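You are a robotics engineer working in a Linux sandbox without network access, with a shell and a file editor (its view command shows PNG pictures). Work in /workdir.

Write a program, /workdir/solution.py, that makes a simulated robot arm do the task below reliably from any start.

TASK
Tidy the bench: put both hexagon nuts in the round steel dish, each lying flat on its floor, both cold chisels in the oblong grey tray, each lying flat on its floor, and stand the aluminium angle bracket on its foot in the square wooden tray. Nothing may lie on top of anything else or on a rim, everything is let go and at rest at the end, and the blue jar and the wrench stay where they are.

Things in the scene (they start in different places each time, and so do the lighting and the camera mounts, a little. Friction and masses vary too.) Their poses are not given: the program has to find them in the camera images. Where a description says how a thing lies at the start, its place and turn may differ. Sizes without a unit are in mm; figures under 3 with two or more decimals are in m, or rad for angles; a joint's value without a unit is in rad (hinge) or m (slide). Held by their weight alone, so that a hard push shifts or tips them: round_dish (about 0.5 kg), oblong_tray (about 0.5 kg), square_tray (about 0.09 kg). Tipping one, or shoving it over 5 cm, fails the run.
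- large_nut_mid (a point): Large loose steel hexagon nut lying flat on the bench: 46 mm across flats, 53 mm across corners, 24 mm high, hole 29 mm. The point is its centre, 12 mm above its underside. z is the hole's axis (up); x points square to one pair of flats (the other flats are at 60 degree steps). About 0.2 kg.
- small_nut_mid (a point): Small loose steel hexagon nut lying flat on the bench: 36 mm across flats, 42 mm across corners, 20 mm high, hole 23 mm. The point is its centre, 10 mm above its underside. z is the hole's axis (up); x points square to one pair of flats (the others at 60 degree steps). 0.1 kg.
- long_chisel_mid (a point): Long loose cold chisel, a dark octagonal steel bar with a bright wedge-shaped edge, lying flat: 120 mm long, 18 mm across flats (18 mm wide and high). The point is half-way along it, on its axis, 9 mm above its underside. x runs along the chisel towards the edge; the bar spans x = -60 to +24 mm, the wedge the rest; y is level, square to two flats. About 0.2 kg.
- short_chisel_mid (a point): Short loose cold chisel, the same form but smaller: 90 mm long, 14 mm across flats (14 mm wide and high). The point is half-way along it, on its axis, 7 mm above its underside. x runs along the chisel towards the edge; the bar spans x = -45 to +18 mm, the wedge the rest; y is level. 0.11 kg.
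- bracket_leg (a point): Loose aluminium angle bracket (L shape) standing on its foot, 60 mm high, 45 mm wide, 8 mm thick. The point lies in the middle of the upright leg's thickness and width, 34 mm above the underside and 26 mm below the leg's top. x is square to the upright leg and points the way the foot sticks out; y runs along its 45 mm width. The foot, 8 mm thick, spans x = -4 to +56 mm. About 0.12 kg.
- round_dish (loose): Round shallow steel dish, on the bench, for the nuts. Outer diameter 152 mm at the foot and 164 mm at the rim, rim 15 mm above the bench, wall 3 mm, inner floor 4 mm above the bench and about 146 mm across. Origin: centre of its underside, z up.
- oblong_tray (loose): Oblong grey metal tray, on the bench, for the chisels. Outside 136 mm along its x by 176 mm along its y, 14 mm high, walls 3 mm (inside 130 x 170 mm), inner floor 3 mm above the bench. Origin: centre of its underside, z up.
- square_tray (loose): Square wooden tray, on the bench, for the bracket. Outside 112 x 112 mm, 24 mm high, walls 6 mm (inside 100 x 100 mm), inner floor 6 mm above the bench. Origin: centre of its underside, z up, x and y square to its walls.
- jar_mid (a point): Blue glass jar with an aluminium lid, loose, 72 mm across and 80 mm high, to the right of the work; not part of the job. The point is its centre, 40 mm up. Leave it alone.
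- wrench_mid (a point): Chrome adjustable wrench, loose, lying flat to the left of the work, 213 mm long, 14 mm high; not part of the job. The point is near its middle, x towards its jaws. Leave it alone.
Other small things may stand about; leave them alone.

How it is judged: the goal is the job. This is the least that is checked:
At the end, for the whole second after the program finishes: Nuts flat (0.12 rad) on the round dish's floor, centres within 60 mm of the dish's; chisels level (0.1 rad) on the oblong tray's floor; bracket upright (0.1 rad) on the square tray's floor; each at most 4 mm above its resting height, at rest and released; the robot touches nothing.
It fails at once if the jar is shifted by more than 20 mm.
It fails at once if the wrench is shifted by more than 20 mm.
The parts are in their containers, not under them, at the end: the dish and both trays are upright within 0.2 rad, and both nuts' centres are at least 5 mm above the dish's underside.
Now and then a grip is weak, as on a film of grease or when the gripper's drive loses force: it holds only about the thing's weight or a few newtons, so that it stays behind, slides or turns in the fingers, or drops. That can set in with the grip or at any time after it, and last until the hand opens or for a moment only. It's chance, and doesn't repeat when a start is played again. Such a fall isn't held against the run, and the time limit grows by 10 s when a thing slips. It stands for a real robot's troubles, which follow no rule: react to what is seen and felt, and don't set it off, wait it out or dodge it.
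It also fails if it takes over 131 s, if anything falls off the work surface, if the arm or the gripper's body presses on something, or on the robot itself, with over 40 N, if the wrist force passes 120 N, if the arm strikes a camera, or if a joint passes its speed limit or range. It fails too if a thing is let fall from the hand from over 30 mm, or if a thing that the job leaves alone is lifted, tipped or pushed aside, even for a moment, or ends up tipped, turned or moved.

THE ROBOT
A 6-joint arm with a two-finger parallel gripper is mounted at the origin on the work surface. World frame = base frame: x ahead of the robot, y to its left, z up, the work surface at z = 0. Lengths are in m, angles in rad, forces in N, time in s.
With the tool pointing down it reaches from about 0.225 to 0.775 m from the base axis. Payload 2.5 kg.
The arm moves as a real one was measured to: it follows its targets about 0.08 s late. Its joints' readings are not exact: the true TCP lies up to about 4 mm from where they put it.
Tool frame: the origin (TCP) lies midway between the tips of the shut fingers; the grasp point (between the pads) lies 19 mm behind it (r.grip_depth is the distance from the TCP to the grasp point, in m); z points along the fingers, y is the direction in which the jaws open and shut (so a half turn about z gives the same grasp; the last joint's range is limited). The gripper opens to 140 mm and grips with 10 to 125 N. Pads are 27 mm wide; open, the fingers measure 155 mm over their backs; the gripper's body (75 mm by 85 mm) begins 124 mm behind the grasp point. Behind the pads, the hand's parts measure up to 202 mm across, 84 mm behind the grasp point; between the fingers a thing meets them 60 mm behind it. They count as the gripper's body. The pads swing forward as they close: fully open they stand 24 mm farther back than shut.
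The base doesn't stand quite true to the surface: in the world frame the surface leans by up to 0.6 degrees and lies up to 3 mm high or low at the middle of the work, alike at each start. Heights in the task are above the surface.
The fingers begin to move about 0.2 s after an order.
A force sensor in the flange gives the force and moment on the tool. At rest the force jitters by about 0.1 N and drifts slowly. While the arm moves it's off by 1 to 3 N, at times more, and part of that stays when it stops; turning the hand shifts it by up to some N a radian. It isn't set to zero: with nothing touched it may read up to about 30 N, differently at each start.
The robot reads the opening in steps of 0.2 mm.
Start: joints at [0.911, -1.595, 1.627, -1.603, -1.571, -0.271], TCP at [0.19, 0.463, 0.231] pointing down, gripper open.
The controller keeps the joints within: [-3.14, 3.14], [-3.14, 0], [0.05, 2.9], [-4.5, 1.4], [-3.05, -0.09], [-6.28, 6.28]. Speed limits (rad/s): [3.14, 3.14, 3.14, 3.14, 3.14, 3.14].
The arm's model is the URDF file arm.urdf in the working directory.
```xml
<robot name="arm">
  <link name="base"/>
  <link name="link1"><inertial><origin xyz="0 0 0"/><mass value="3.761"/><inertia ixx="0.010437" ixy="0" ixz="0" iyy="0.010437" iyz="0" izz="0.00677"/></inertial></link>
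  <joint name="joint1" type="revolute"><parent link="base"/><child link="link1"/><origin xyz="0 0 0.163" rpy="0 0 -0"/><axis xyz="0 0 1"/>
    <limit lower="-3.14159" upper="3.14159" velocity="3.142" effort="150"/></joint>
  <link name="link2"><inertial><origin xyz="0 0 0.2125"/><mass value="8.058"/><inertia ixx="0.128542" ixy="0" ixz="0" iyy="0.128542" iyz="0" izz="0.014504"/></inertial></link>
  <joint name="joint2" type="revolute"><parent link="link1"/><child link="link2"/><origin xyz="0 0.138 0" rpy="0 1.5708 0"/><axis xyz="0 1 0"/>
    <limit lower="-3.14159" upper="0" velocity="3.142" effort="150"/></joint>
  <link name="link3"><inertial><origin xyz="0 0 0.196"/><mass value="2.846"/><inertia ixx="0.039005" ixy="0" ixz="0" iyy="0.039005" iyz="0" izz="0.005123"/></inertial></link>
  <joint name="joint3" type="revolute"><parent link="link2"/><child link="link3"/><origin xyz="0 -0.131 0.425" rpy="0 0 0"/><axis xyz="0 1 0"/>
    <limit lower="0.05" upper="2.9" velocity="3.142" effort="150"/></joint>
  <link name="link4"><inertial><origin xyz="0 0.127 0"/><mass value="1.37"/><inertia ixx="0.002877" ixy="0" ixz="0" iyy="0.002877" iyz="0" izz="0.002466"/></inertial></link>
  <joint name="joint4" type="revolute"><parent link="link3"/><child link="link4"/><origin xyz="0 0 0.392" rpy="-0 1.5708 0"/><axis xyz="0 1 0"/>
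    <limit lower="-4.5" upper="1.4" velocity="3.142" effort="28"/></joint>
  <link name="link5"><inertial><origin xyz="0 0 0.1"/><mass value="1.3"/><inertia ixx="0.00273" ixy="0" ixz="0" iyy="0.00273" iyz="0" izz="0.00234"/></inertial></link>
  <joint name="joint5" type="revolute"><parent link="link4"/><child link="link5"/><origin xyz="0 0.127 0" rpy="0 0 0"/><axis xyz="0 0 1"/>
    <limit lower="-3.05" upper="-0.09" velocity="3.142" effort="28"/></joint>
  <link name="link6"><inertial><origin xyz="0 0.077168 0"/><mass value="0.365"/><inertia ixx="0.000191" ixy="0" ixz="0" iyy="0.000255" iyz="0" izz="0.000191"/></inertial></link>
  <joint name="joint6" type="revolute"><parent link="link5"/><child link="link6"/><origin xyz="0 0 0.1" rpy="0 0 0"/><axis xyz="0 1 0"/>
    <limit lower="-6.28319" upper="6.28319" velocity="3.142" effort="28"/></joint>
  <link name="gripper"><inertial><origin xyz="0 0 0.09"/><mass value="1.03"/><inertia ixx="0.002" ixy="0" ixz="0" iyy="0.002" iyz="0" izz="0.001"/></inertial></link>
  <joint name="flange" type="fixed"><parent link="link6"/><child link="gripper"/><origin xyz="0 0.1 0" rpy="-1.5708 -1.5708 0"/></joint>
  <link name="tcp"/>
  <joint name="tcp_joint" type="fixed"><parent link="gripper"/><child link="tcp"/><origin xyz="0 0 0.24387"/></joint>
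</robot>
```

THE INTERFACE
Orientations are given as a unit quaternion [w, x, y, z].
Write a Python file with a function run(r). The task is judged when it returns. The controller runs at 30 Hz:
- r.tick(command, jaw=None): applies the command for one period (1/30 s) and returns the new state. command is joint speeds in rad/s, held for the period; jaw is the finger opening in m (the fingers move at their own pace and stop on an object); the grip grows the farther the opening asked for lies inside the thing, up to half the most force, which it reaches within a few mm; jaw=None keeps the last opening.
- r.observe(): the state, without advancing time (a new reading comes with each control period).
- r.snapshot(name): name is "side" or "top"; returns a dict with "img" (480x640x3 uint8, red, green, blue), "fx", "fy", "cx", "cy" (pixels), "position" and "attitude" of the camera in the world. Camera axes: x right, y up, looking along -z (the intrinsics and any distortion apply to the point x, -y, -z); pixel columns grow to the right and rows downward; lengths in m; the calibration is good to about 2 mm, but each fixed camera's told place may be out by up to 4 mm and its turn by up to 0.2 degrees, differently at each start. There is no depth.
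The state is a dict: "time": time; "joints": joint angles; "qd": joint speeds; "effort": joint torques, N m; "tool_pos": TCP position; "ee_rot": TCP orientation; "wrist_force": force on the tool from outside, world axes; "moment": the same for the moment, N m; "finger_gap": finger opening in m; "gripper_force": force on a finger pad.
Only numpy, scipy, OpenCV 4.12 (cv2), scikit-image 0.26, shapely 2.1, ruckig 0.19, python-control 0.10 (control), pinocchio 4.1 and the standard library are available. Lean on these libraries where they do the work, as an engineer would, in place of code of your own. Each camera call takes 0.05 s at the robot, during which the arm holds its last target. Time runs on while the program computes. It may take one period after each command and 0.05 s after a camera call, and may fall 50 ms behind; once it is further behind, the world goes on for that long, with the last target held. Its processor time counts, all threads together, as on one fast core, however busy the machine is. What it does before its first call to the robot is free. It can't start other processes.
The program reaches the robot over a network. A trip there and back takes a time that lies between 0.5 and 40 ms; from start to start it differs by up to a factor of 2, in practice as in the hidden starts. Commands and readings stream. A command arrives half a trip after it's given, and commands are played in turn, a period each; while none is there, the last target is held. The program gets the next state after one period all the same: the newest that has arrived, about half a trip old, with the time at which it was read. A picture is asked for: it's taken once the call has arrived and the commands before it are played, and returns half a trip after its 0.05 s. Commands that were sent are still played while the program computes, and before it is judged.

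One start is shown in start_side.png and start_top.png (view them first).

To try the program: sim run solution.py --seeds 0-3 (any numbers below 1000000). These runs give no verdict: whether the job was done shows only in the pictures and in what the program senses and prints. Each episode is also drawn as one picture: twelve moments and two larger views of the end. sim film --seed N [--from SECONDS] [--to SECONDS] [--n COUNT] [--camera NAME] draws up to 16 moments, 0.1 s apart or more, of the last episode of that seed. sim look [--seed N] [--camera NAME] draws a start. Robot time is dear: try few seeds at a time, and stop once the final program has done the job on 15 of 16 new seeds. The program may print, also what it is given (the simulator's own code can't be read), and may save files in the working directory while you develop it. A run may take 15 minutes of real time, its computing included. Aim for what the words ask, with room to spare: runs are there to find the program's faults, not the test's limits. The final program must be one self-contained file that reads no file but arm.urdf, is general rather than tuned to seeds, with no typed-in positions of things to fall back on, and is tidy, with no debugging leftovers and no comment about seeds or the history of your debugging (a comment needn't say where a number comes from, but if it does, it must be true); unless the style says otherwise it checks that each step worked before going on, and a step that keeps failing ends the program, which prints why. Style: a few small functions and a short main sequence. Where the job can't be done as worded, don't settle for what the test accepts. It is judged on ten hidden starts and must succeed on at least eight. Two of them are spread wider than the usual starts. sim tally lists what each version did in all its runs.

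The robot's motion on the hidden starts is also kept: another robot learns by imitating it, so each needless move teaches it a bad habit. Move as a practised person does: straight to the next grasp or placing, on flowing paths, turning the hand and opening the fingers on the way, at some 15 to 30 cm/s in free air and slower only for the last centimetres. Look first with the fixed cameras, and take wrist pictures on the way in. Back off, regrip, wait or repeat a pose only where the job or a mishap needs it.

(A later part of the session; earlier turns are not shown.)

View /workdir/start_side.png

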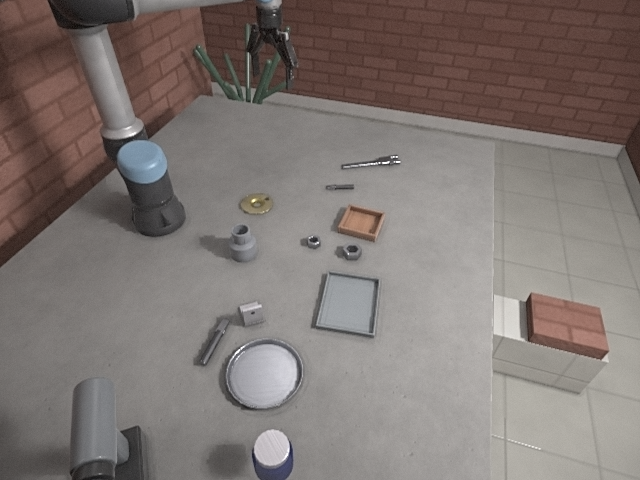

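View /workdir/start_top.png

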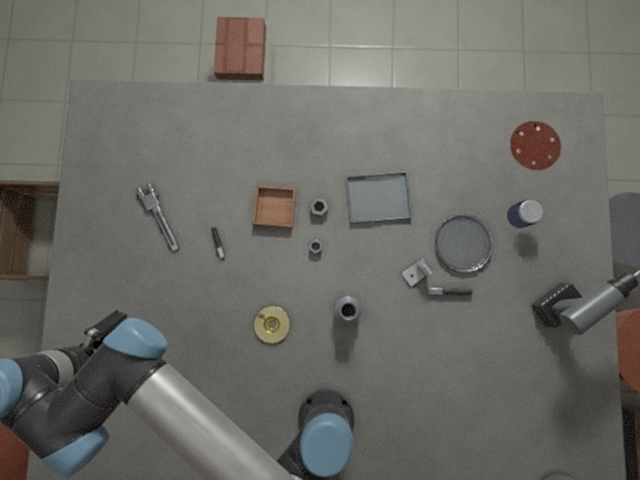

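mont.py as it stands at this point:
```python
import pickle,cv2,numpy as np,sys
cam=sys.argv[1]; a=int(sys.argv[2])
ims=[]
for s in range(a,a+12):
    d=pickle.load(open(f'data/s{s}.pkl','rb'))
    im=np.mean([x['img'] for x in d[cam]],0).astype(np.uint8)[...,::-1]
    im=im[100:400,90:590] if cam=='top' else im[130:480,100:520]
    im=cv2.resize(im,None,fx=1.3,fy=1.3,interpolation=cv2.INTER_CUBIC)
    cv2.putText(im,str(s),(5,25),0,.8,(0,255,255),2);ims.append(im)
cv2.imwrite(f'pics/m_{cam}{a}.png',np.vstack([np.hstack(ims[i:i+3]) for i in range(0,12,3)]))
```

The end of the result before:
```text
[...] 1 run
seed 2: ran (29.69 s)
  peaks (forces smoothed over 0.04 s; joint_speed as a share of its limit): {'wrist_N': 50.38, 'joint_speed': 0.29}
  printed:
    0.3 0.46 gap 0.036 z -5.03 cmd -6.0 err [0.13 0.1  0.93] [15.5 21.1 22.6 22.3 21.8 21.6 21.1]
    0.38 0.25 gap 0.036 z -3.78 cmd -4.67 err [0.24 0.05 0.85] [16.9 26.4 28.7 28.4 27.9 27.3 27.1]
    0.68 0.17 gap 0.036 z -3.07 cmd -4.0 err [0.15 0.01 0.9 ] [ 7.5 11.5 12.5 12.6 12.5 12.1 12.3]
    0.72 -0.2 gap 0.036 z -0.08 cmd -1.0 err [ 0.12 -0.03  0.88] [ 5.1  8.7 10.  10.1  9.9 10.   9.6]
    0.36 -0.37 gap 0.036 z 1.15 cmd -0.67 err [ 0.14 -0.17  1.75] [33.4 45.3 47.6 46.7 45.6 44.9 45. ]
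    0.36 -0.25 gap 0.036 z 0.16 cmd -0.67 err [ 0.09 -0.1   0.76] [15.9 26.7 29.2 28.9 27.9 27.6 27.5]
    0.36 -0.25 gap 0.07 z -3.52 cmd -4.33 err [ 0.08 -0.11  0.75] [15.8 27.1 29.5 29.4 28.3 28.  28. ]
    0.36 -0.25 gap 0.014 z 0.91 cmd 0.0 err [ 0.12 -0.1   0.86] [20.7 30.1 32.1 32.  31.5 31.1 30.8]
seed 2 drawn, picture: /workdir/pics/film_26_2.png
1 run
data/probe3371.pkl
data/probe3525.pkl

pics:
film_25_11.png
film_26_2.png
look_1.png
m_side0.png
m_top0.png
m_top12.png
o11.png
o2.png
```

```bash
cd /workdir; cat > a.py <<'E'
import pickle,numpy as np,cv2
from scipy.spatial.transform import Rotation as R
np.set_printoptions(precision=2,suppress=True,linewidth=200)
log,pics=pickle.load(open('data/probe3525.pkl','rb'))
for i,(p,j,s) in enumerate(log[:290]):
    if i%3==0 or 110<i<135: print(i,round(s['time'],3),p[:3]*1e3,s['tool_pos']*1e3,round(s['finger_gap']*1e3,1),s['wrist_force'],s['moment'],s['gripper_force'])
rows=[]
for k in(0,1):
  o=[]
  for pc in pics[1:]:
    c=pc[k];p=(pc[2]['tool_pos']-c['position'])@R.from_quat(c['attitude'],scalar_first=True).as_matrix()
    u,v=c['cx']+c['fx']*p[0]/-p[2],c['cy']+c['fy']*p[1]/p[2]
    sc=2.5 if k else 1
    im=cv2.warpAffine(c['img'],np.array([[sc,0,140-sc*u],[0,sc,380-sc*v-(0 if k else 150)]]),(280,450),flags=cv2.INTER_CUBIC);cv2.circle(im,(140,380-(0 if k else 150)),2,(255,0,0),-1);o.append(im)
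  rows.append(np.hstack(o))
cv2.imwrite('pics/a.png',np.vstack(rows)[...,::-1])
E
python3 a.py
```

View /workdir/pics/a.png

```text
0 0.083 [189.54 462.7  231.2 ] [189.54 462.69 231.2 ] 139.9 [-3.99  2.79 -3.45] [-0.06 -0.02  0.05] 0.0
3 0.183 [189.58 462.7  231.15] [189.54 462.69 231.2 ] 139.9 [-4.24  2.8  -3.4 ] [-0.03 -0.01  0.06] 0.0
6 0.283 [191.42 462.65 228.96] [189.92 462.73 230.85] 134.2 [-4.53  2.71 -3.35] [-0.04  0.03  0.04] 0.0
9 0.383 [199.36 462.46 219.54] [193.26 462.78 227.05] 109.4 [-5.05  2.5  -1.81] [-0.02  0.12  0.06] 0.0
12 0.483 [214.34 462.09 201.75] [203.11 462.7  215.55] 84.4 [-5.72  3.06 -2.8 ] [-0.04  0.11  0.06] 0.0
15 0.583 [232.49 461.65 180.18] [218.9  462.29 196.68] 59.3 [-4.73  3.51 -2.72] [-0.05  0.03  0.06] 0.0
18 0.683 [250.91 461.2  158.31] [237.01 461.73 174.98] 36.8 [-3.98  2.59 -3.56] [-0.05 -0.02  0.05] 0.0
21 0.783 [269.27 460.75 136.45] [255.42 461.24 153.07] 36.0 [-2.68  1.8  -3.39] [-0.04 -0.02  0.05] 0.0
24 0.883 [285.84 460.35 114.84] [273.5  460.77 131.23] 36.0 [-2.97  1.5  -2.52] [-0.06 -0.07  0.04] 0.0
27 0.983 [296.32 460.09  94.09] [288.63 460.33 109.76] 36.0 [-2.63  2.33 -2.95] [-0.03 -0.16  0.04] 0.0
30 1.083 [299.75 460.01  74.32] [297.27 460.04  89.19] 36.0 [-3.59  2.78 -2.9 ] [-0.04 -0.16  0.04] 0.0
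33 1.183 [300. 460.  55.] [299.85 459.98  69.54] 36.0 [-3.31  2.39 -3.58] [-0.04 -0.06  0.03] 0.0
36 1.283 [300.   460.    35.98] [300.09 460.02  50.29] 36.0 [-3.88  3.68 -3.04] [-0.03 -0.    0.03] 0.0
39 1.383 [300.   460.    20.29] [299.98 459.96  31.9 ] 36.0 [-3.68  2.24 -3.66] [-0.01 -0.02  0.02] 0.0
42 1.483 [300.   460.    11.98] [299.81 459.8   17.95] 36.0 [-3.38  1.97 -3.97] [-0.03 -0.01  0.04] 0.0
45 1.583 [300.   460.    10.05] [299.84 459.83  11.41] 36.0 [-3.86  2.82 -2.88] [-0.02 -0.03  0.03] 0.0
48 1.683 [300. 460.  10.] [299.89 459.89   9.96] 36.0 [-3.7   2.33 -2.64] [-0.02 -0.02  0.04] 0.0
51 1.783 [300. 460.  10.] [299.98 459.97   9.96] 36.0 [-3.67  2.48 -2.55] [-0.05 -0.02  0.03] 0.0
54 1.883 [300. 460.   9.] [300.02 460.02   9.71] 36.0 [-3.72  2.52 -2.56] [-0.03 -0.05  0.04] 0.0
57 1.983 [300. 460.   8.] [300.01 460.01   8.78] 36.0 [-3.52  2.34 -2.89] [-0.03 -0.03  0.04] 0.0
60 2.083 [300. 460.   7.] [300.   460.     7.77] 36.0 [-3.74  2.57 -2.5 ] [-0.03 -0.03  0.03] 0.0
63 2.183 [300. 460.   6.] [300.01 460.     6.77] 36.0 [-3.38  2.67 -2.63] [-0.05 -0.02  0.03] 0.0
66 2.283 [300. 460.   5.] [300.   460.     5.76] 36.0 [-3.32  2.11 -2.45] [-0.04 -0.03  0.03] 0.0
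69 2.383 [300. 460.   4.] [300.   460.     4.76] 36.0 [-3.51  2.52 -2.48] [-0.04 -0.02  0.02] 0.0
72 2.483 [300. 460.   3.] [300.   460.     3.77] 36.0 [-3.15  2.33 -2.12] [-0.04 -0.02  0.03] 0.0
75 2.583 [300. 460.   2.] [300.   460.     2.76] 36.0 [-3.53  2.13 -2.69] [-0.04 -0.01  0.03] 0.0
78 2.683 [300. 460.   1.] [300.   459.99   1.76] 36.0 [-3.49  2.36 -2.85] [-0.06 -0.03  0.02] 0.0
81 2.783 [300. 460.   0.] [300.   459.99   0.76] 36.0 [-3.47  2.46 -2.33] [-0.03 -0.01  0.03] 0.0
84 2.883 [300. 460.  -1.] [300.   460.    -0.24] 36.0 [-3.45  2.55 -2.45] [-0.04 -0.01  0.04] 0.0
87 2.983 [300. 460.  -2.] [300.   460.    -1.24] 36.0 [-3.39  3.11 -2.18] [-0.03 -0.03  0.03] 0.0
90 3.083 [300. 460.  -3.] [300.   460.    -2.24] 36.0 [-3.44  2.65 -2.47] [-0.04 -0.03  0.04] 0.0
93 3.183 [300. 460.  -4.] [300.   459.99  -3.24] 36.0 [-4.04  2.51 -2.9 ] [-0.04 -0.02  0.03] 0.0
96 3.283 [300. 460.  -5.] [300.   460.    -4.24] 36.0 [-3.37  2.31 -3.09] [-0.05 -0.03  0.03] 0.0
99 3.383 [300. 460.  -6.] [300.07 460.05  -5.03] 36.0 [-7.12 -1.12 12.08] [-1.59  1.5   0.08] 7.607578674796969
102 3.483 [300. 460.  -6.] [300.13 460.09  -5.08] 36.0 [-9.26 -4.31 19.09] [-2.61  2.41  0.15] 10.862181996926665
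105 3.583 [300. 460.  -6.] [300.13 460.1   -5.07] 36.0 [-9.22 -3.97 17.91] [-2.55  2.34  0.15] 10.428883815184236
108 3.783 [300.   460.    -5.95] [300.13 460.1   -5.07] 36.0 [-9.22 -4.28 18.14] [-2.53  2.33  0.13] 10.323615982197225
111 3.883 [300.   460.    -3.96] [300.06 460.03  -4.91] 36.0 [-5.72  0.35  3.49] [-1.03  0.86  0.06] 3.222073770593852
112 3.917 [300.   460.    -2.02] [299.99 459.99  -4.62] 36.0 [-3.15  3.3  -3.65] [-0.04 -0.02  0.02] 0.0
113 3.95 [300.   460.     0.82] [299.91 459.91  -3.75] 36.0 [-3.62  3.32 -3.8 ] [-0.03 -0.01  0.04] 0.0
114 3.983 [300.  460.    4.6] [299.84 459.84  -2.1 ] 36.0 [-3.1   3.07 -3.97] [-0.03 -0.03  0.02] 0.0
115 4.017 [300.   460.     9.29] [299.79 459.78   0.44] 36.0 [-3.15  3.08 -4.51] [-0.05 -0.02  0.03] 0.0
116 4.05 [300.   460.    14.74] [299.77 459.76   3.91] 36.0 [-3.74  3.06 -4.62] [-0.04 -0.01  0.02] 0.0
117 4.083 [300.   460.    20.77] [299.77 459.75   8.26] 36.0 [-3.41  1.91 -4.79] [-0.05 -0.03  0.03] 0.0
118 4.117 [300.   460.    27.17] [299.79 459.79  13.41] 36.0 [-4.35  2.07 -4.54] [-0.03 -0.04  0.03] 0.0
119 4.15 [300.   460.    33.75] [299.85 459.83  19.19] 36.0 [-4.13  2.02 -4.84] [-0.03 -0.    0.03] 0.0
120 4.183 [300.   460.    40.38] [299.9  459.89  25.41] 36.0 [-4.58  2.82 -5.1 ] [-0.06 -0.02  0.04] 0.0
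121 4.217 [300. 460.  47.] [299.95 459.94  31.88] 36.0 [-4.04  2.88 -3.92] [-0.04 -0.03  0.02] 0.0
122 4.25 [300.   460.    53.62] [299.99 459.99  38.48] 36.0 [-3.85  3.61 -4.56] [-0.04 -0.    0.02] 0.0
123 4.283 [300.   460.    60.25] [300.03 460.02  45.13] 36.0 [-4.09  2.65 -5.01] [-0.05 -0.03  0.02] 0.0
124 4.317 [300.02 459.94  66.83] [300.05 460.04  51.77] 36.0 [-3.13  2.02 -5.02] [-0.05 -0.03  0.02] 0.0
125 4.35 [300.14 459.63  73.23] [300.07 460.04  58.41] 36.0 [-2.51  2.32 -3.91] [-0.03 -0.03  0.03] 0.0
126 4.383 [300.45 458.81  79.26] [300.13 459.93  64.97] 36.0 [-3.12  3.13 -3.38] [-0.01 -0.01  0.04] 0.0
127 4.417 [301.07 457.19  84.71] [300.29 459.59  71.36] 36.0 [-3.04  3.37 -3.46] [0.03 0.01 0.02] 0.0
128 4.45 [302.09 454.52  89.4 ] [300.64 458.79  77.42] 36.0 [-3.98  4.21 -2.8 ] [0.07 0.01 0.03] 0.0
129 4.483 [303.58 450.61  93.18] [301.26 457.26  82.96] 36.0 [-3.64  4.66 -2.35] [0.14 0.04 0.02] 0.0
130 4.517 [305.57 445.39  96.02] [302.24 454.78  87.8 ] 36.0 [-4.2   4.7  -2.91] [0.15 0.06 0.03] 0.0
131 4.55 [308.03 438.93  97.96] [303.65 451.16  91.81] 36.0 [-4.81  4.63 -2.58] [0.18 0.06 0.04] 0.0
132 4.583 [310.89 431.42  99.14] [305.48 446.26  94.87] 36.0 [-4.68  4.65 -2.57] [0.17 0.07 0.03] 0.0
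133 4.617 [314.06 423.1   99.73] [307.82 440.23  97.13] 36.0 [-5.18  4.67 -2.8 ] [0.14 0.05 0.03] 0.0
134 4.65 [317.42 414.28  99.95] [310.55 433.11  98.61] 36.0 [-4.28  4.11 -2.85] [0.12 0.02 0.03] 0.0
135 4.683 [320.87 405.22 100.  ] [313.57 425.14  99.45] 36.0 [-3.84  3.95 -3.  ] [0.06 0.01 0.01] 0.0
138 4.783 [331.3  377.83 100.  ] [323.59 398.61 100.07] 36.0 [-3.75  3.67 -3.34] [-0.05 -0.    0.02] 0.0
141 4.883 [341.74 350.43 100.  ] [334.01 371.19 100.07] 36.0 [-3.29  3.16 -2.94] [-0.06 -0.01  0.03] 0.0
144 4.983 [352.17 323.04 100.  ] [344.45 343.79 100.06] 36.0 [-3.55  1.92 -3.03] [-0.04 -0.02  0.02] 0.0
147 5.083 [362.58 295.72  99.95] [354.88 316.4  100.06] 36.0 [-5.05  2.1  -3.15] [-0.07 -0.03  0.04] 0.0
150 5.183 [371.97 271.07  98.02] [365.17 289.55  99.72] 36.0 [-3.94  3.34 -2.49] [-0.12 -0.04  0.05] 0.0
153 5.283 [377.91 255.48  89.71] [373.86 267.13  96.34] 36.0 [-2.91  1.31 -1.89] [-0.27 -0.1   0.03] 0.0
156 5.383 [379.86 250.37  74.02] [378.82 254.3   86.06] 36.0 [-3.31  1.72 -1.52] [-0.24 -0.08  0.05] 0.0
159 5.483 [380. 250.  55.] [380.2  250.42  69.46] 36.0 [-2.76  2.59 -2.67] [-0.1  -0.03  0.04] 0.0
162 5.583 [380.   250.    35.98] [380.18 250.    50.37] 36.0 [-3.66  2.48 -2.28] [-0.04 -0.01  0.03] 0.0
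165 5.683 [380.   250.    20.29] [380.01 249.98  31.95] 36.0 [-3.77  2.29 -4.26] [-0.04 -0.02  0.03] 0.0
168 5.783 [380.   250.    11.98] [379.75 249.91  18.  ] 36.0 [-4.05  2.12 -4.21] [-0.03 -0.01  0.03] 0.0
171 5.883 [380.   250.    10.05] [379.72 249.9   11.4 ] 36.0 [-3.02  1.9  -3.33] [-0.01 -0.02  0.03] 0.0
174 5.983 [380. 250.  10.] [379.86 249.95  10.  ] 36.0 [-3.67  2.8  -2.74] [-0.04 -0.03  0.03] 0.0
177 6.083 [380. 250.  10.] [379.97 249.99   9.97] 36.0 [-3.61  2.66 -2.44] [-0.03 -0.02  0.03] 0.0
180 6.183 [380. 250.   9.] [380.03 250.     9.7 ] 36.0 [-3.53  2.65 -2.58] [-0.06 -0.04  0.03] 0.0
183 6.283 [380. 250.   8.] [380.01 250.01   8.77] 36.0 [-3.64  2.56 -2.56] [-0.04 -0.02  0.04] 0.0
186 6.383 [380. 250.   7.] [380.   250.     7.77] 36.0 [-3.71  2.62 -2.65] [-0.03 -0.04  0.02] 0.0
189 6.483 [380. 250.   6.] [380.   250.     6.76] 36.0 [-3.71  2.93 -2.93] [-0.02 -0.02  0.05] 0.0
192 6.583 [380. 250.   5.] [380.   250.     5.76] 36.0 [-3.86  2.78 -2.6 ] [-0.04 -0.03  0.03] 0.0
195 6.683 [380. 250.   4.] [380.01 250.     4.77] 36.0 [-3.68  3.   -2.78] [-0.05 -0.02  0.03] 0.0
198 6.783 [380. 250.   3.] [380.   250.     3.76] 36.0 [-3.76  2.91 -3.11] [-0.03 -0.02  0.03] 0.0
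201 6.883 [380. 250.   2.] [380.   249.99   2.76] 36.0 [-3.64  2.68 -2.58] [-0.03 -0.03  0.03] 0.0
204 6.983 [380. 250.   1.] [379.99 250.     1.76] 36.0 [-2.98  2.89 -2.84] [-0.02 -0.02  0.01] 0.0
207 7.083 [380. 250.   0.] [380.   250.     0.77] 36.0 [-3.57  3.05 -2.54] [-0.05 -0.02  0.03] 0.0
210 7.183 [380. 250.  -1.] [380.   250.    -0.24] 36.0 [-4.26  2.66 -2.5 ] [-0.03 -0.01  0.04] 0.0
213 7.283 [380. 250.  -2.] [380.   249.99  -1.24] 36.0 [-3.45  3.03 -2.49] [-0.03 -0.02  0.04] 0.0
216 7.383 [380. 250.  -3.] [380.   250.    -2.24] 36.0 [-3.58  2.52 -2.78] [-0.03 -0.02  0.02] 0.0
219 7.483 [380. 250.  -4.] [380.   249.99  -3.24] 36.0 [-3.72  2.63 -2.81] [-0.03 -0.01  0.03] 0.0
222 7.583 [380.   250.    -4.67] [380.18 250.03  -3.83] 36.0 [-12.37  -0.63  23.52] [-1.29  3.46  0.08] 13.136709909886122
225 7.683 [380.   250.    -4.67] [380.24 250.05  -3.82] 36.0 [-13.31  -1.62  24.96] [-1.51  3.93  0.09] 13.837327994406223
228 7.883 [380.   250.    -4.67] [380.24 250.05  -3.81] 36.0 [-13.07  -1.28  24.25] [-1.49  3.85  0.09] 13.426526924595237
231 7.983 [380.  250.   -4.4] [380.24 250.04  -3.81] 36.0 [-12.89  -1.21  22.82] [-1.43  3.69  0.08] 12.792533934116364
234 8.083 [380.   250.    -0.74] [379.98 250.01  -3.35] 36.0 [-3.28  2.45 -3.6 ] [-0.05 -0.04  0.02] 0.0
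237 8.183 [380.   250.    10.43] [379.72 249.91   1.75] 36.0 [-3.33  2.83 -4.71] [-0.06 -0.02  0.01] 0.0
240 8.283 [380.   250.    28.09] [379.74 249.9   14.56] 36.0 [-2.85  1.41 -4.09] [-0.05 -0.03  0.04] 0.0
243 8.383 [380.   250.    47.67] [379.95 249.97  32.76] 36.0 [-3.85  2.06 -2.97] [-0.05 -0.02  0.02] 0.0
246 8.483 [380.07 249.98  67.25] [380.08 250.02  52.38] 36.0 [-2.98  2.9  -4.1 ] [-0.04 -0.01  0.02] 0.0
249 8.583 [382.88 249.23  84.91] [380.67 249.92  71.71] 36.0 [-4.4   2.79 -3.65] [-0.01  0.06  0.03] 0.0
252 8.683 [395.   246.    96.07] [385.85 248.67  87.97] 36.0 [-5.07  3.32 -2.48] [0.01 0.21 0.04] 0.0
255 8.783 [417.88 239.9   99.73] [400.85 244.79  97.33] 36.0 [-5.67  3.34 -1.38] [-0.    0.17  0.04] 0.0
258 8.883 [445.62 232.5  100.  ] [424.91 238.35 100.11] 36.0 [-3.98  1.85 -2.43] [-0.02  0.04  0.04] 0.0
261 8.983 [473.75 225.   100.  ] [452.49 230.87 100.24] 36.0 [-4.15  2.53 -3.64] [-0.06 -0.02  0.05] 0.0
264 9.083 [501.87 217.5  100.  ] [480.58 223.31 100.15] 36.0 [-4.43  2.73 -3.05] [-0.06 -0.04  0.02] 0.0
267 9.183 [530. 210. 100.] [508.71 215.79 100.12] 36.0 [-3.48  1.83 -2.5 ] [-0.03 -0.02  0.05] 0.0
270 9.283 [558.13 202.5  100.  ] [536.85 208.28 100.11] 36.0 [-3.66  2.79 -3.08] [-0.05 -0.03  0.06] 0.0
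273 9.383 [586.25 195.   100.  ] [564.98 200.77 100.11] 36.0 [-3.69  3.28 -4.02] [-0.02 -0.03  0.01] 0.0
276 9.483 [614.38 187.5  100.  ] [593.12 193.27 100.12] 36.0 [-3.78  3.06 -4.05] [-0.04 -0.04  0.04] 0.0
279 9.583 [642.12 180.1   99.74] [621.24 185.76 100.11] 36.0 [-4.19  2.21 -3.2 ] [-0.03 -0.06  0.03] 0.0
282 9.683 [665.   174.    96.14] [648.11 178.56  99.22] 36.0 [-2.44  1.86 -3.34] [-0.08 -0.17  0.03] 0.0
285 9.783 [677.12 170.77  85.17] [668.49 173.05  93.79] 36.0 [-2.66  2.06 -1.93] [-0.09 -0.27  0.02] 0.0
288 9.883 [679.93 170.02  67.81] [678.07 170.41  80.98] 36.0 [-3.6   1.69 -1.48] [-0.08 -0.19  0.04] 0.0
```

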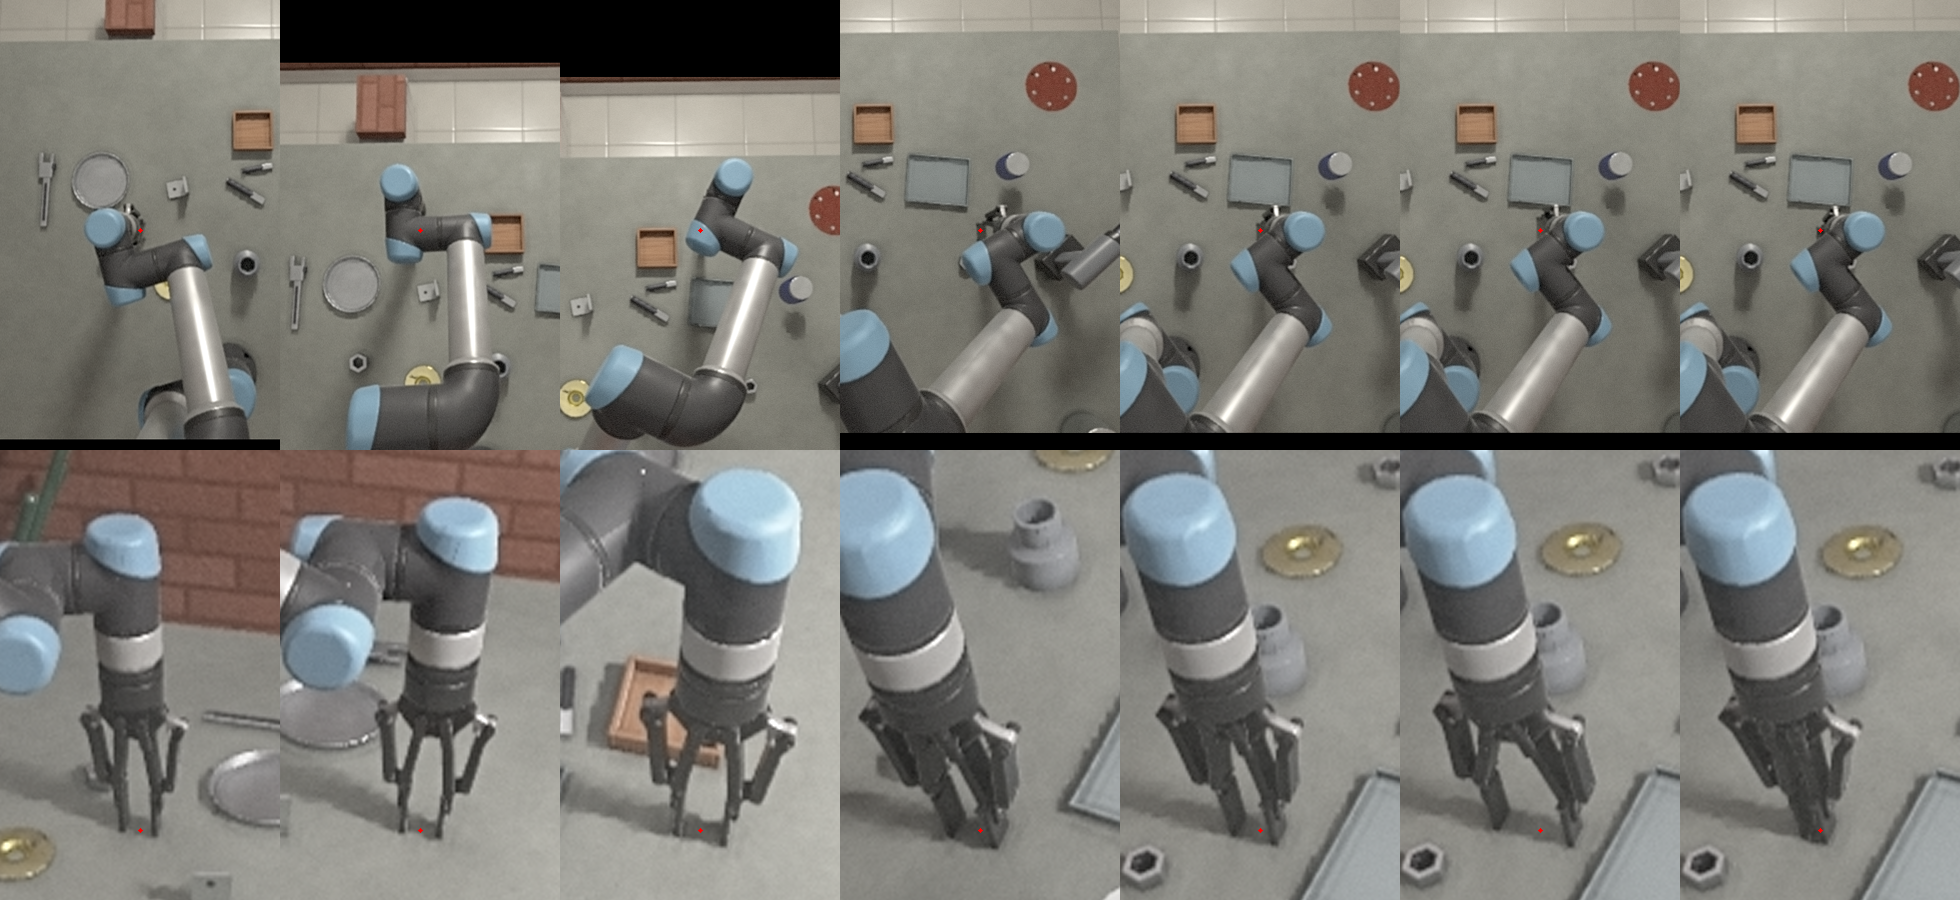

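```bash
cd /workdir; cat > p1.py <<'E'
"""Tidy the bench: nuts into the dish, chisels into the oblong tray, bracket into the square tray.

Things are found by fitting edge models to both fixed cameras. Poses are 4x4 matrices in the
bench frame (z = 0 on the surface). Lengths are in m, except in the shape drawings (mm).
"""
from dataclasses import dataclass
from itertools import product

import cv2
import numpy as np
import pinocchio as pin
from scipy import ndimage
from scipy.spatial import ConvexHull
from scipy.spatial.transform import Rotation

cv2.setNumThreads(1)
MM = 1e-3


def pose(x=0.0, y=0.0, z=0.0, yaw=0.0, pitch=0.0, roll=0.0):
    return pin.SE3(pin.rpy.rpyToMatrix(roll, pitch, yaw), np.array([x, y, z], float)).homogeneous


def moved(poses, points):
    """The points (n, 3) carried by one pose or by each of a stack of poses."""
    return points @ np.swapaxes(poses[..., :3, :3], -1, -2) + poses[..., None, :3, 3]


def turns(count, span=2 * np.pi):
    return np.arange(count) * span / count


# The surface in the base frame, measured by touching it with the fingertips.
BENCH = pose(z=-0.7 * MM, roll=-0.0076)


# ---------------------------------------------------------------- shapes

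def ring(radius, z, sides=24):
    angles = turns(sides) + np.pi / sides
    return np.c_[radius * np.cos(angles), radius * np.sin(angles), np.full(sides, z)]


def rectangle(x0, x1, width, z):
    y = width / 2
    return np.array([[x0, -y, z], [x1, -y, z], [x1, y, z], [x0, y, z]], float)


def outline(corners, shade=0):
    """Edges round an anticlockwise polygon that is brighter (+1) or darker (-1) inside, or either."""
    return [(a, b, shade) for a, b in zip(corners, np.roll(corners, -1, axis=0))]


def prism(bottom, top):
    return outline(bottom) + outline(top) + [(a, b, 0) for a, b in zip(bottom, top)]


class Shape:
    """Points along a thing's edges, and the convex solids that can hide them."""

    def __init__(self, name, edges, solids, level, symmetry, spacing=4):
        self.name, self.level, self.symmetry = name, level * MM, symmetry
        samples = []
        for a, b, shade in edges:
            length = np.linalg.norm(b - a)
            count = max(1, round(length / spacing))
            samples += [[*(a + (b - a) * (i + 0.5) / count) * MM, *(b - a) / length, shade] for i in range(count)]
        samples = np.array(samples)
        self.points, self.tangents, self.shades = samples[:, :3], samples[:, 3:6], samples[:, 6]
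        self.solids = [np.unique(ConvexHull(np.vstack(s) * MM).equations.round(6), axis=0) for s in solids]
        self.radius = np.hypot(*self.points[:, :2].T).max()

    def visible(self, poses, eye):
        """For each pose, which points the shape does not itself hide from the eye."""
        rays = moved(np.linalg.inv(poses), eye[None]) - self.points
        seen = np.ones(rays.shape[:-1], bool)
        for planes in self.solids:
            rate = rays @ planes[:, :3].T + 1e-9
            crossing = -(self.points @ planes[:, :3].T + planes[:, 3] + 0.1 * MM) / rate
            seen &= np.where(rate < 0, crossing, 0).max(-1) >= np.where(rate > 0, crossing, 1).min(-1)
        return seen


def tray(name, length, width, height, wall, floor):
    box = [rectangle(-length / 2, length / 2, width, z) for z in (0, height)]
    inside = rectangle(wall - length / 2, length / 2 - wall, width - 2 * wall, height)
    return Shape(name, prism(*box) + outline(inside), [box], height, 4 if length == width else 2, spacing=9)


def dish(name):
    foot, rim = ring(76, 0, 48), ring(82, 15, 48)
    return Shape(name, outline(rim) + outline(ring(73, 4, 48)), [], 15, 360, spacing=9)


def nut(name, flats, height, hole):
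    body = [ring(flats / np.sqrt(3), z, 6) for z in (0, height)]
    return Shape(name, prism(*body) + outline(ring(hole / np.sqrt(3), height, 6), -1), [body], height, 6, 3)


def chisel(name, length, flats):
    end, neck = length / 2, length / 5
    bar, wedge = rectangle(-end, neck, flats, 0.6 * flats), rectangle(neck, end, flats, 0.6 * flats)
    return Shape(name, outline(bar, -1) + outline(wedge)[:3], [], 0.6 * flats, 1, 3)


def bracket(name):
    profile = np.array([[-4, 0, 0], [56, 0, 0], [56, 0, 8], [4, 0, 8], [4, 0, 60], [-4, 0, 60]], float)
    foot, leg = [rectangle(-4, 56, 45, z) for z in (0, 8)], [rectangle(-4, 4, 45, z) for z in (0, 60)]
    edges = prism(profile - [0, 22.5, 0], profile + [0, 22.5, 0]) + outline(ring(4.5, 8, 16) + [34, 0, 0], -1)
    return Shape(name, edges, [foot, leg], 8, 1)


CONTAINERS = [dish("round dish"), tray("oblong tray", 136, 176, 14, 3, 3), tray("square tray", 112, 112, 24, 6, 6)]
PARTS = [nut("large nut", 46, 24, 29), nut("small nut", 36, 20, 23), chisel("long chisel", 120, 18),
         chisel("short chisel", 90, 14), bracket("bracket")]

# ---------------------------------------------------------------- vision

CELL = 3 * MM
GRID = np.stack(np.meshgrid(0.16 + CELL * np.arange(216), -0.72 + CELL * np.arange(480), indexing="ij"), -1)


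def edge_field(image):
    """Contrast-normalised gradient: two channels with its direction, two with the doubled angle."""
    gx, gy = (cv2.Scharr(image, cv2.CV_32F, *order, scale=1 / 32) for order in ((1, 0), (0, 1)))
    mean = lambda colours: cv2.transform(colours, np.full((1, 3), 1 / 3))
    strength = np.sqrt(mean(gx * gx + gy * gy)) + 1e-6
    field = cv2.merge([mean(gx), mean(gy), mean(gx * gx - gy * gy) / strength, mean(2 * gx * gy) / strength])
    return field / (cv2.GaussianBlur(strength, (0, 0), 1.5) + 0.03)[..., None], strength


def edge_weights(nx, ny, shades):
    """What edge_field holds at an edge whose inward normal in the image is (nx, ny)."""
    either = 1 - 0.5 * np.abs(shades)
    return np.stack([shades * nx, shades * ny, either * (nx * nx - ny * ny), either * 2 * nx * ny], -1)


def sample(image, u, v):
    return cv2.remap(image, u.astype(np.float32), v.astype(np.float32), cv2.INTER_CUBIC)


class View:
    """The mean of some pictures from one camera, with its geometry in the bench frame."""

    def __init__(self, shots):
        self.lens = shots[0]
        self.eye = moved(np.linalg.inv(BENCH), self.lens["position"][None])[0]
        self.axes = BENCH[:3, :3].T @ Rotation.from_quat(self.lens["attitude"], scalar_first=True).as_matrix()
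        self.image = np.log(np.mean([shot["img"] for shot in shots], axis=0, dtype=np.float32) + 30)
        self.field, self.strength = edge_field(self.image)

    def project(self, points):
        x, y, z = np.moveaxis((points - self.eye) @ self.axes, -1, 0)
        return self.lens["cx"] - self.lens["fx"] * x / z, self.lens["cy"] + self.lens["fy"] * y / z

    def rectified(self, image, z):
        return sample(image, *self.project(np.insert(GRID, 2, z, axis=-1)))

    def match(self, shape, poses, seen):
        """How well the picture's edges agree with the shape's at each pose."""
        u, v = self.project(moved(poses, shape.points))
        ahead_u, ahead_v = self.project(moved(poses, shape.points + MM * shape.tangents))
        du, dv = ahead_u - u, ahead_v - v
        length = np.sqrt(du * du + dv * dv) + 1e-9
        agreement = np.einsum("...c,...c", sample(self.field, u, v), edge_weights(dv / length, -du / length, shape.shades))
        return np.average(agreement, weights=seen * length, axis=-1)


def guesses(top, shape, allowed, count=24):
    """Likely poses, from correlating the shape's plan view with the rectified top picture."""
    spectra = [cv2.dft(channel) for channel in cv2.split(edge_field(top.rectified(top.image, shape.level))[0])]
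    level = (np.abs(shape.points[:, 2] - shape.level) < 12 * MM) & (np.abs(shape.tangents[:, 2]) < 0.9)
    span = 2 * np.pi / shape.symmetry
    peaks = []
    for yaw in turns(int(np.ceil(span * min(shape.radius, 0.06) / (2.5 * CELL))), span):
        turn = pose(yaw=yaw)
        cells = np.round(moved(turn, shape.points[level])[:, :2] / CELL).astype(int)
        tangents = moved(turn, shape.tangents[level])
        template = np.zeros((4, *allowed.shape), np.float32)
        np.add.at(template, (slice(None), *cells.T), edge_weights(tangents[:, 0], -tangents[:, 1], shape.shades[level]).T)
        score = cv2.idft(sum(cv2.mulSpectrums(s, cv2.dft(t), 0, conjB=True) for s, t in zip(spectra, template))) * allowed
        for _ in range(4):
            _, best, _, (column, row) = cv2.minMaxLoc(score)
            peaks.append((best, *GRID[row, column], yaw))
            cv2.circle(score, (column, row), 5, 0, -1)
    return np.array([pose(x, y, 0, yaw) for _, x, y, yaw in sorted(peaks, reverse=True)[:count]])


def refine(views, shape, poses):
    """Climb from each pose towards a better match, dropping the worse half as the steps shrink."""
    for step in np.array([2.5, 2, 1.5, 1.5, 1, 1, 1, 0.5, 0.5, 0.5, 0.25, 0.25, 0.25]) * MM:
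        nudges = [pose(*(sign * step * axis)) for axis in np.diag([1, 1, 1, 1 / shape.radius])[[0, 1, 3]] for sign in (-1, 1)]
        tries = poses[:, None] @ np.array([np.eye(4)] + nudges)
        scores = np.mean([view.match(shape, tries.reshape(-1, 4, 4), shape.visible(poses, view.eye).repeat(tries.shape[1], 0))
                          for view in views], axis=0).reshape(len(poses), -1)
        keep = np.argsort(-scores.max(1))[:max(2, len(poses) * 2 // 3)]
        poses = tries[keep, scores.argmax(1)[keep]]
    return scores.max(), poses[0]


def footprint(points, margin):
    """Grid cells within a margin of the points' convex outline."""
    cells = np.round((points[:, :2] - GRID[0, 0]) / CELL).astype(np.int32)
    hull, mask = cv2.convexHull(cells[:, ::-1].copy()), np.zeros(GRID.shape[:2], np.uint8)
    cv2.fillConvexPoly(mask, hull, 1)
    return cv2.polylines(mask, [hull], True, 1, max(1, round(2 * margin / CELL))) > 0
E
cat > v.py <<'E'
from p1 import *
import pickle,sys,time
np.set_printoptions(precision=1,suppress=True,linewidth=200)
rows=[];DD=[]
for s in range(24):
    d=pickle.load(open(f'data/s{s}.pkl','rb'));t=time.process_time()
    V=[View(d['top']),View(d['side'])]
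    rr=np.hypot(*GRID.T).T;free=(rr>.225)&(rr<.775);out=[];P={};df=[]
    for c in CONTAINERS:
        sc,p=refine(V[:1],c,guesses(V[0],c,free,4));P[c]=p;free&=~footprint(moved(p,c.points),0)
        s2,p2=refine(V[1:],c,np.array([pose(x,y)@p for x in(-.006,0,.006) for y in (-.006,0,.006)]));df.append((p2-p)[:3,3]);DD.append([s,*p[:2,3],*df[-1][:2]*1e3])
        out.append('%.2f/%.2f'%(sc,s2)+str(df[-1][:2]*1e3))
    m=np.mean(df,0);V[0].eye+=m/2;V[1].eye-=m/2
    for c in CONTAINERS:P[c]=refine(V,c,(pose(*m/2)@P[c])[None])[1]
    t2=0
    for c in PARTS:
        sc,p=refine(V,c,guesses(V[0],c,free));P[c]=p;t0=time.process_time()
        s2,p2=refine(V,c,guesses(V[0],c,free&~footprint(moved(p,c.points),.015)));t2+=time.process_time()-t0
        out.append('%.2f(%.2f)'%(sc,s2))
    print(s,*out,'%.2fs'%(time.process_time()-t-t2))
    row=[]
    for c,p in P.items():
        for v in V:
            u,w=v.project(moved(p,c.points));k=c.visible(p,v.eye);sc=100/max(np.ptp(u),np.ptp(w));cu,cw=(u.min()+u.max())/2,(w.min()+w.max())/2
            im=cv2.warpAffine(np.clip((np.exp(v.image)-30)*1.3,0,255).astype('u1'),np.array([[sc,0,62-sc*cu],[0,sc,62-sc*cw]]),(124,124),flags=cv2.INTER_CUBIC)
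            for a,b in zip(u[k],w[k]): im[round(62+sc*(b-cw)),round(62+sc*(a-cu))]=(255,0,0)
            row.append(im)
    rows.append(np.hstack(row))
for i in(0,1):cv2.imwrite(f'pics/v{i}.png',np.vstack(rows[12*i:12*i+12])[...,::-1])
DD=np.array(DD);print(np.linalg.lstsq(np.c_[DD[:,0]*0+1,DD[:,1]-.55,DD[:,2]],DD[:,3:])[0])
E
OMP_NUM_THREADS=1 python3 v.py
```

View /workdir/pics/v0.png

```text
0 0.79/0.88[-3.9 -3.1] 0.84/1.18[-1.5  1.2] 0.89/0.93[0.3 0.2] 1.04(0.46) 0.84(0.72) 1.25(1.15) 1.31(1.24) 0.87(0.35) 0.75s
1 0.76/0.65[ -1.4 -10.5] 0.91/0.68[ 7.5 -5. ] 0.86/0.65[ 4. -7.] 1.12(0.46) 0.98(0.75) 1.49(1.16) 0.99(0.95) 0.96(0.39) 0.60s
2 0.78/0.66[-1.6 -9.2] 0.84/1.05[ 3.5 -5.7] 0.79/0.95[4.8 0.5] 0.84(0.41) 0.74(0.70) 1.26(1.06) 1.22(1.22) 0.70(0.39) 0.58s
3 0.98/0.72[ 5.1 -7.8] 0.88/0.96[ 2.2 -3.6] 0.75/0.90[ 2. -2.] 0.80(0.41) 0.69(0.61) 1.21(1.13) 1.36(1.22) 0.74(0.32) 0.60s
4 0.90/0.71[  7.1 -10. ] 0.84/1.11[1.8 0.6] 0.72/0.98[ 8.8 -4.6] 1.00(0.38) 0.77(0.73) 1.29(1.05) 0.99(0.97) 0.73(0.35) 0.59s
5 0.80/1.02[-0.3  1.5] 0.86/0.83[-10.4  -7. ] 0.83/0.88[-0.5 -5.8] 0.89(0.43) 0.77(0.72) 1.21(1.08) 1.21(0.85) 0.70(0.34) 0.58s
6 0.74/0.98[-3.2  3.4] 0.98/1.13[1.3 1.7] 0.81/0.96[-0.5  2.4] 1.08(0.40) 0.88(0.75) 1.04(1.01) 1.14(1.13) 0.85(0.50) 0.62s
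7 0.87/0.87[-4.3 -0.1] 0.86/1.15[-0.8 -4.1] 0.85/0.92[5.2 5.2] 1.07(0.36) 0.83(0.76) 1.23(1.19) 1.37(1.32) 0.85(0.39) 0.59s
8 0.79/0.72[ 4.6 -4. ] 0.88/0.99[ 0.4 -8.2] 0.90/0.85[-0.8 -2.8] 1.08(0.37) 0.87(0.73) 1.09(0.79) 1.06(0.97) 0.90(0.40) 0.60s
9 0.84/0.94[-4.  -0.7] 0.95/1.06[ -6.2 -12.1] 0.77/0.86[1.1 1.1] 0.89(0.37) 0.81(0.70) 1.25(0.97) 1.13(1.09) 0.88(0.50) 0.62s
10 0.68/0.83[8.3 1.3] 0.84/1.17[ 4.2 -3.9] 0.78/0.92[9.6 7.1] 0.80(0.39) 0.77(0.67) 1.03(0.89) 1.08(1.05) 0.70(0.31) 0.61s
11 0.69/0.67[6.  0.5] 0.92/1.02[ 4.9 -7.5] 0.90/0.84[ 3.5 -5.3] 0.91(0.35) 0.98(0.69) 1.20(0.96) 1.18(0.97) 0.85(0.31) 0.58s
12 0.91/0.83[ 0.2 -4.7] 1.02/0.83[-2.8 -9. ] 0.74/0.77[-0.4 -8.5] 1.09(0.47) 1.00(0.76) 1.41(1.20) 1.34(1.16) 0.86(0.38) 0.59s
13 0.86/1.09[-5.3 -2.2] 0.80/0.90[-6.4  0.3] 0.71/0.85[ 0.8 -3.3] 1.02(0.42) 1.04(0.80) 1.03(0.94) 0.87(0.84) 0.98(0.37) 0.74s
14 0.87/0.93[-2.5 -6.7] 0.90/0.83[ 3.4 -9.9] 0.79/0.87[ 0.9 -3.6] 0.97(0.42) 0.91(0.74) 1.22(1.15) 0.97(0.79) 0.76(0.33) 0.57s
15 0.84/0.69[-5.2 -8.2] 0.92/0.88[-4.4 -9.8] 0.86/0.93[ 7.4 -0.7] 0.98(0.39) 0.80(0.67) 1.23(1.03) 1.19(1.00) 0.67(0.32) 0.64s
16 0.91/0.74[5.  1.5] 0.95/0.92[ 5.1 -4.6] 0.80/0.73[ 4.7 -1.9] 1.05(0.46) 0.85(0.71) 1.45(1.15) 1.51(1.04) 0.88(0.31) 0.62s
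17 0.79/0.76[10.6 -7.7] 0.79/1.03[  6.4 -11.5] 0.78/1.02[6.8 3.8] 0.89(0.45) 0.80(0.70) 1.20(1.09) 1.09(1.00) 0.77(0.33) 0.63s
18 0.80/0.71[ 2.5 -7. ] 1.02/0.92[ 1.5 -2.2] 0.81/0.87[3.9 2.6] 0.85(0.41) 0.74(0.75) 1.17(0.94) 1.21(1.10) 0.84(0.31) 0.69s
19 0.85/0.81[-5.  -3.7] 0.93/0.97[-0.7 -9.8] 0.80/0.90[-0.5 -1. ] 1.16(0.36) 1.05(0.74) 1.32(1.09) 1.11(1.01) 0.83(0.36) 0.62s
20 0.82/0.70[ 2.2 -4.3] 0.86/1.02[ 0.3 -8.5] 0.73/0.56[ 5.2 -0.9] 1.14(0.36) 0.95(0.72) 1.09(1.01) 1.18(1.15) 0.90(0.37) 0.58s
21 0.80/0.84[-6.8 -5. ] 0.84/0.90[-4.6 -3.2] 0.66/1.01[-6.2 -9.3] 1.13(0.45) 0.94(0.70) 1.36(0.99) 1.25(0.85) 0.94(0.44) 0.60s
22 0.81/0.84[-1.1 -2.3] 1.02/1.17[0.8 2. ] 0.84/0.95[10.4  5.8] 1.00(0.40) 0.78(0.71) 1.15(1.11) 1.05(1.01) 0.93(0.35) 0.58s
23 0.84/0.78[-8.3  1.7] 0.81/1.05[-5.2 -5.6] 0.77/0.94[-0.1 -1.2] 1.01(0.37) 0.89(0.71) 1.16(1.03) 1.00(0.93) 1.00(0.35) 0.59s
[[  1.6  -3.2]
 [-10.2  -1.9]
 [  0.5   1.8]]
```

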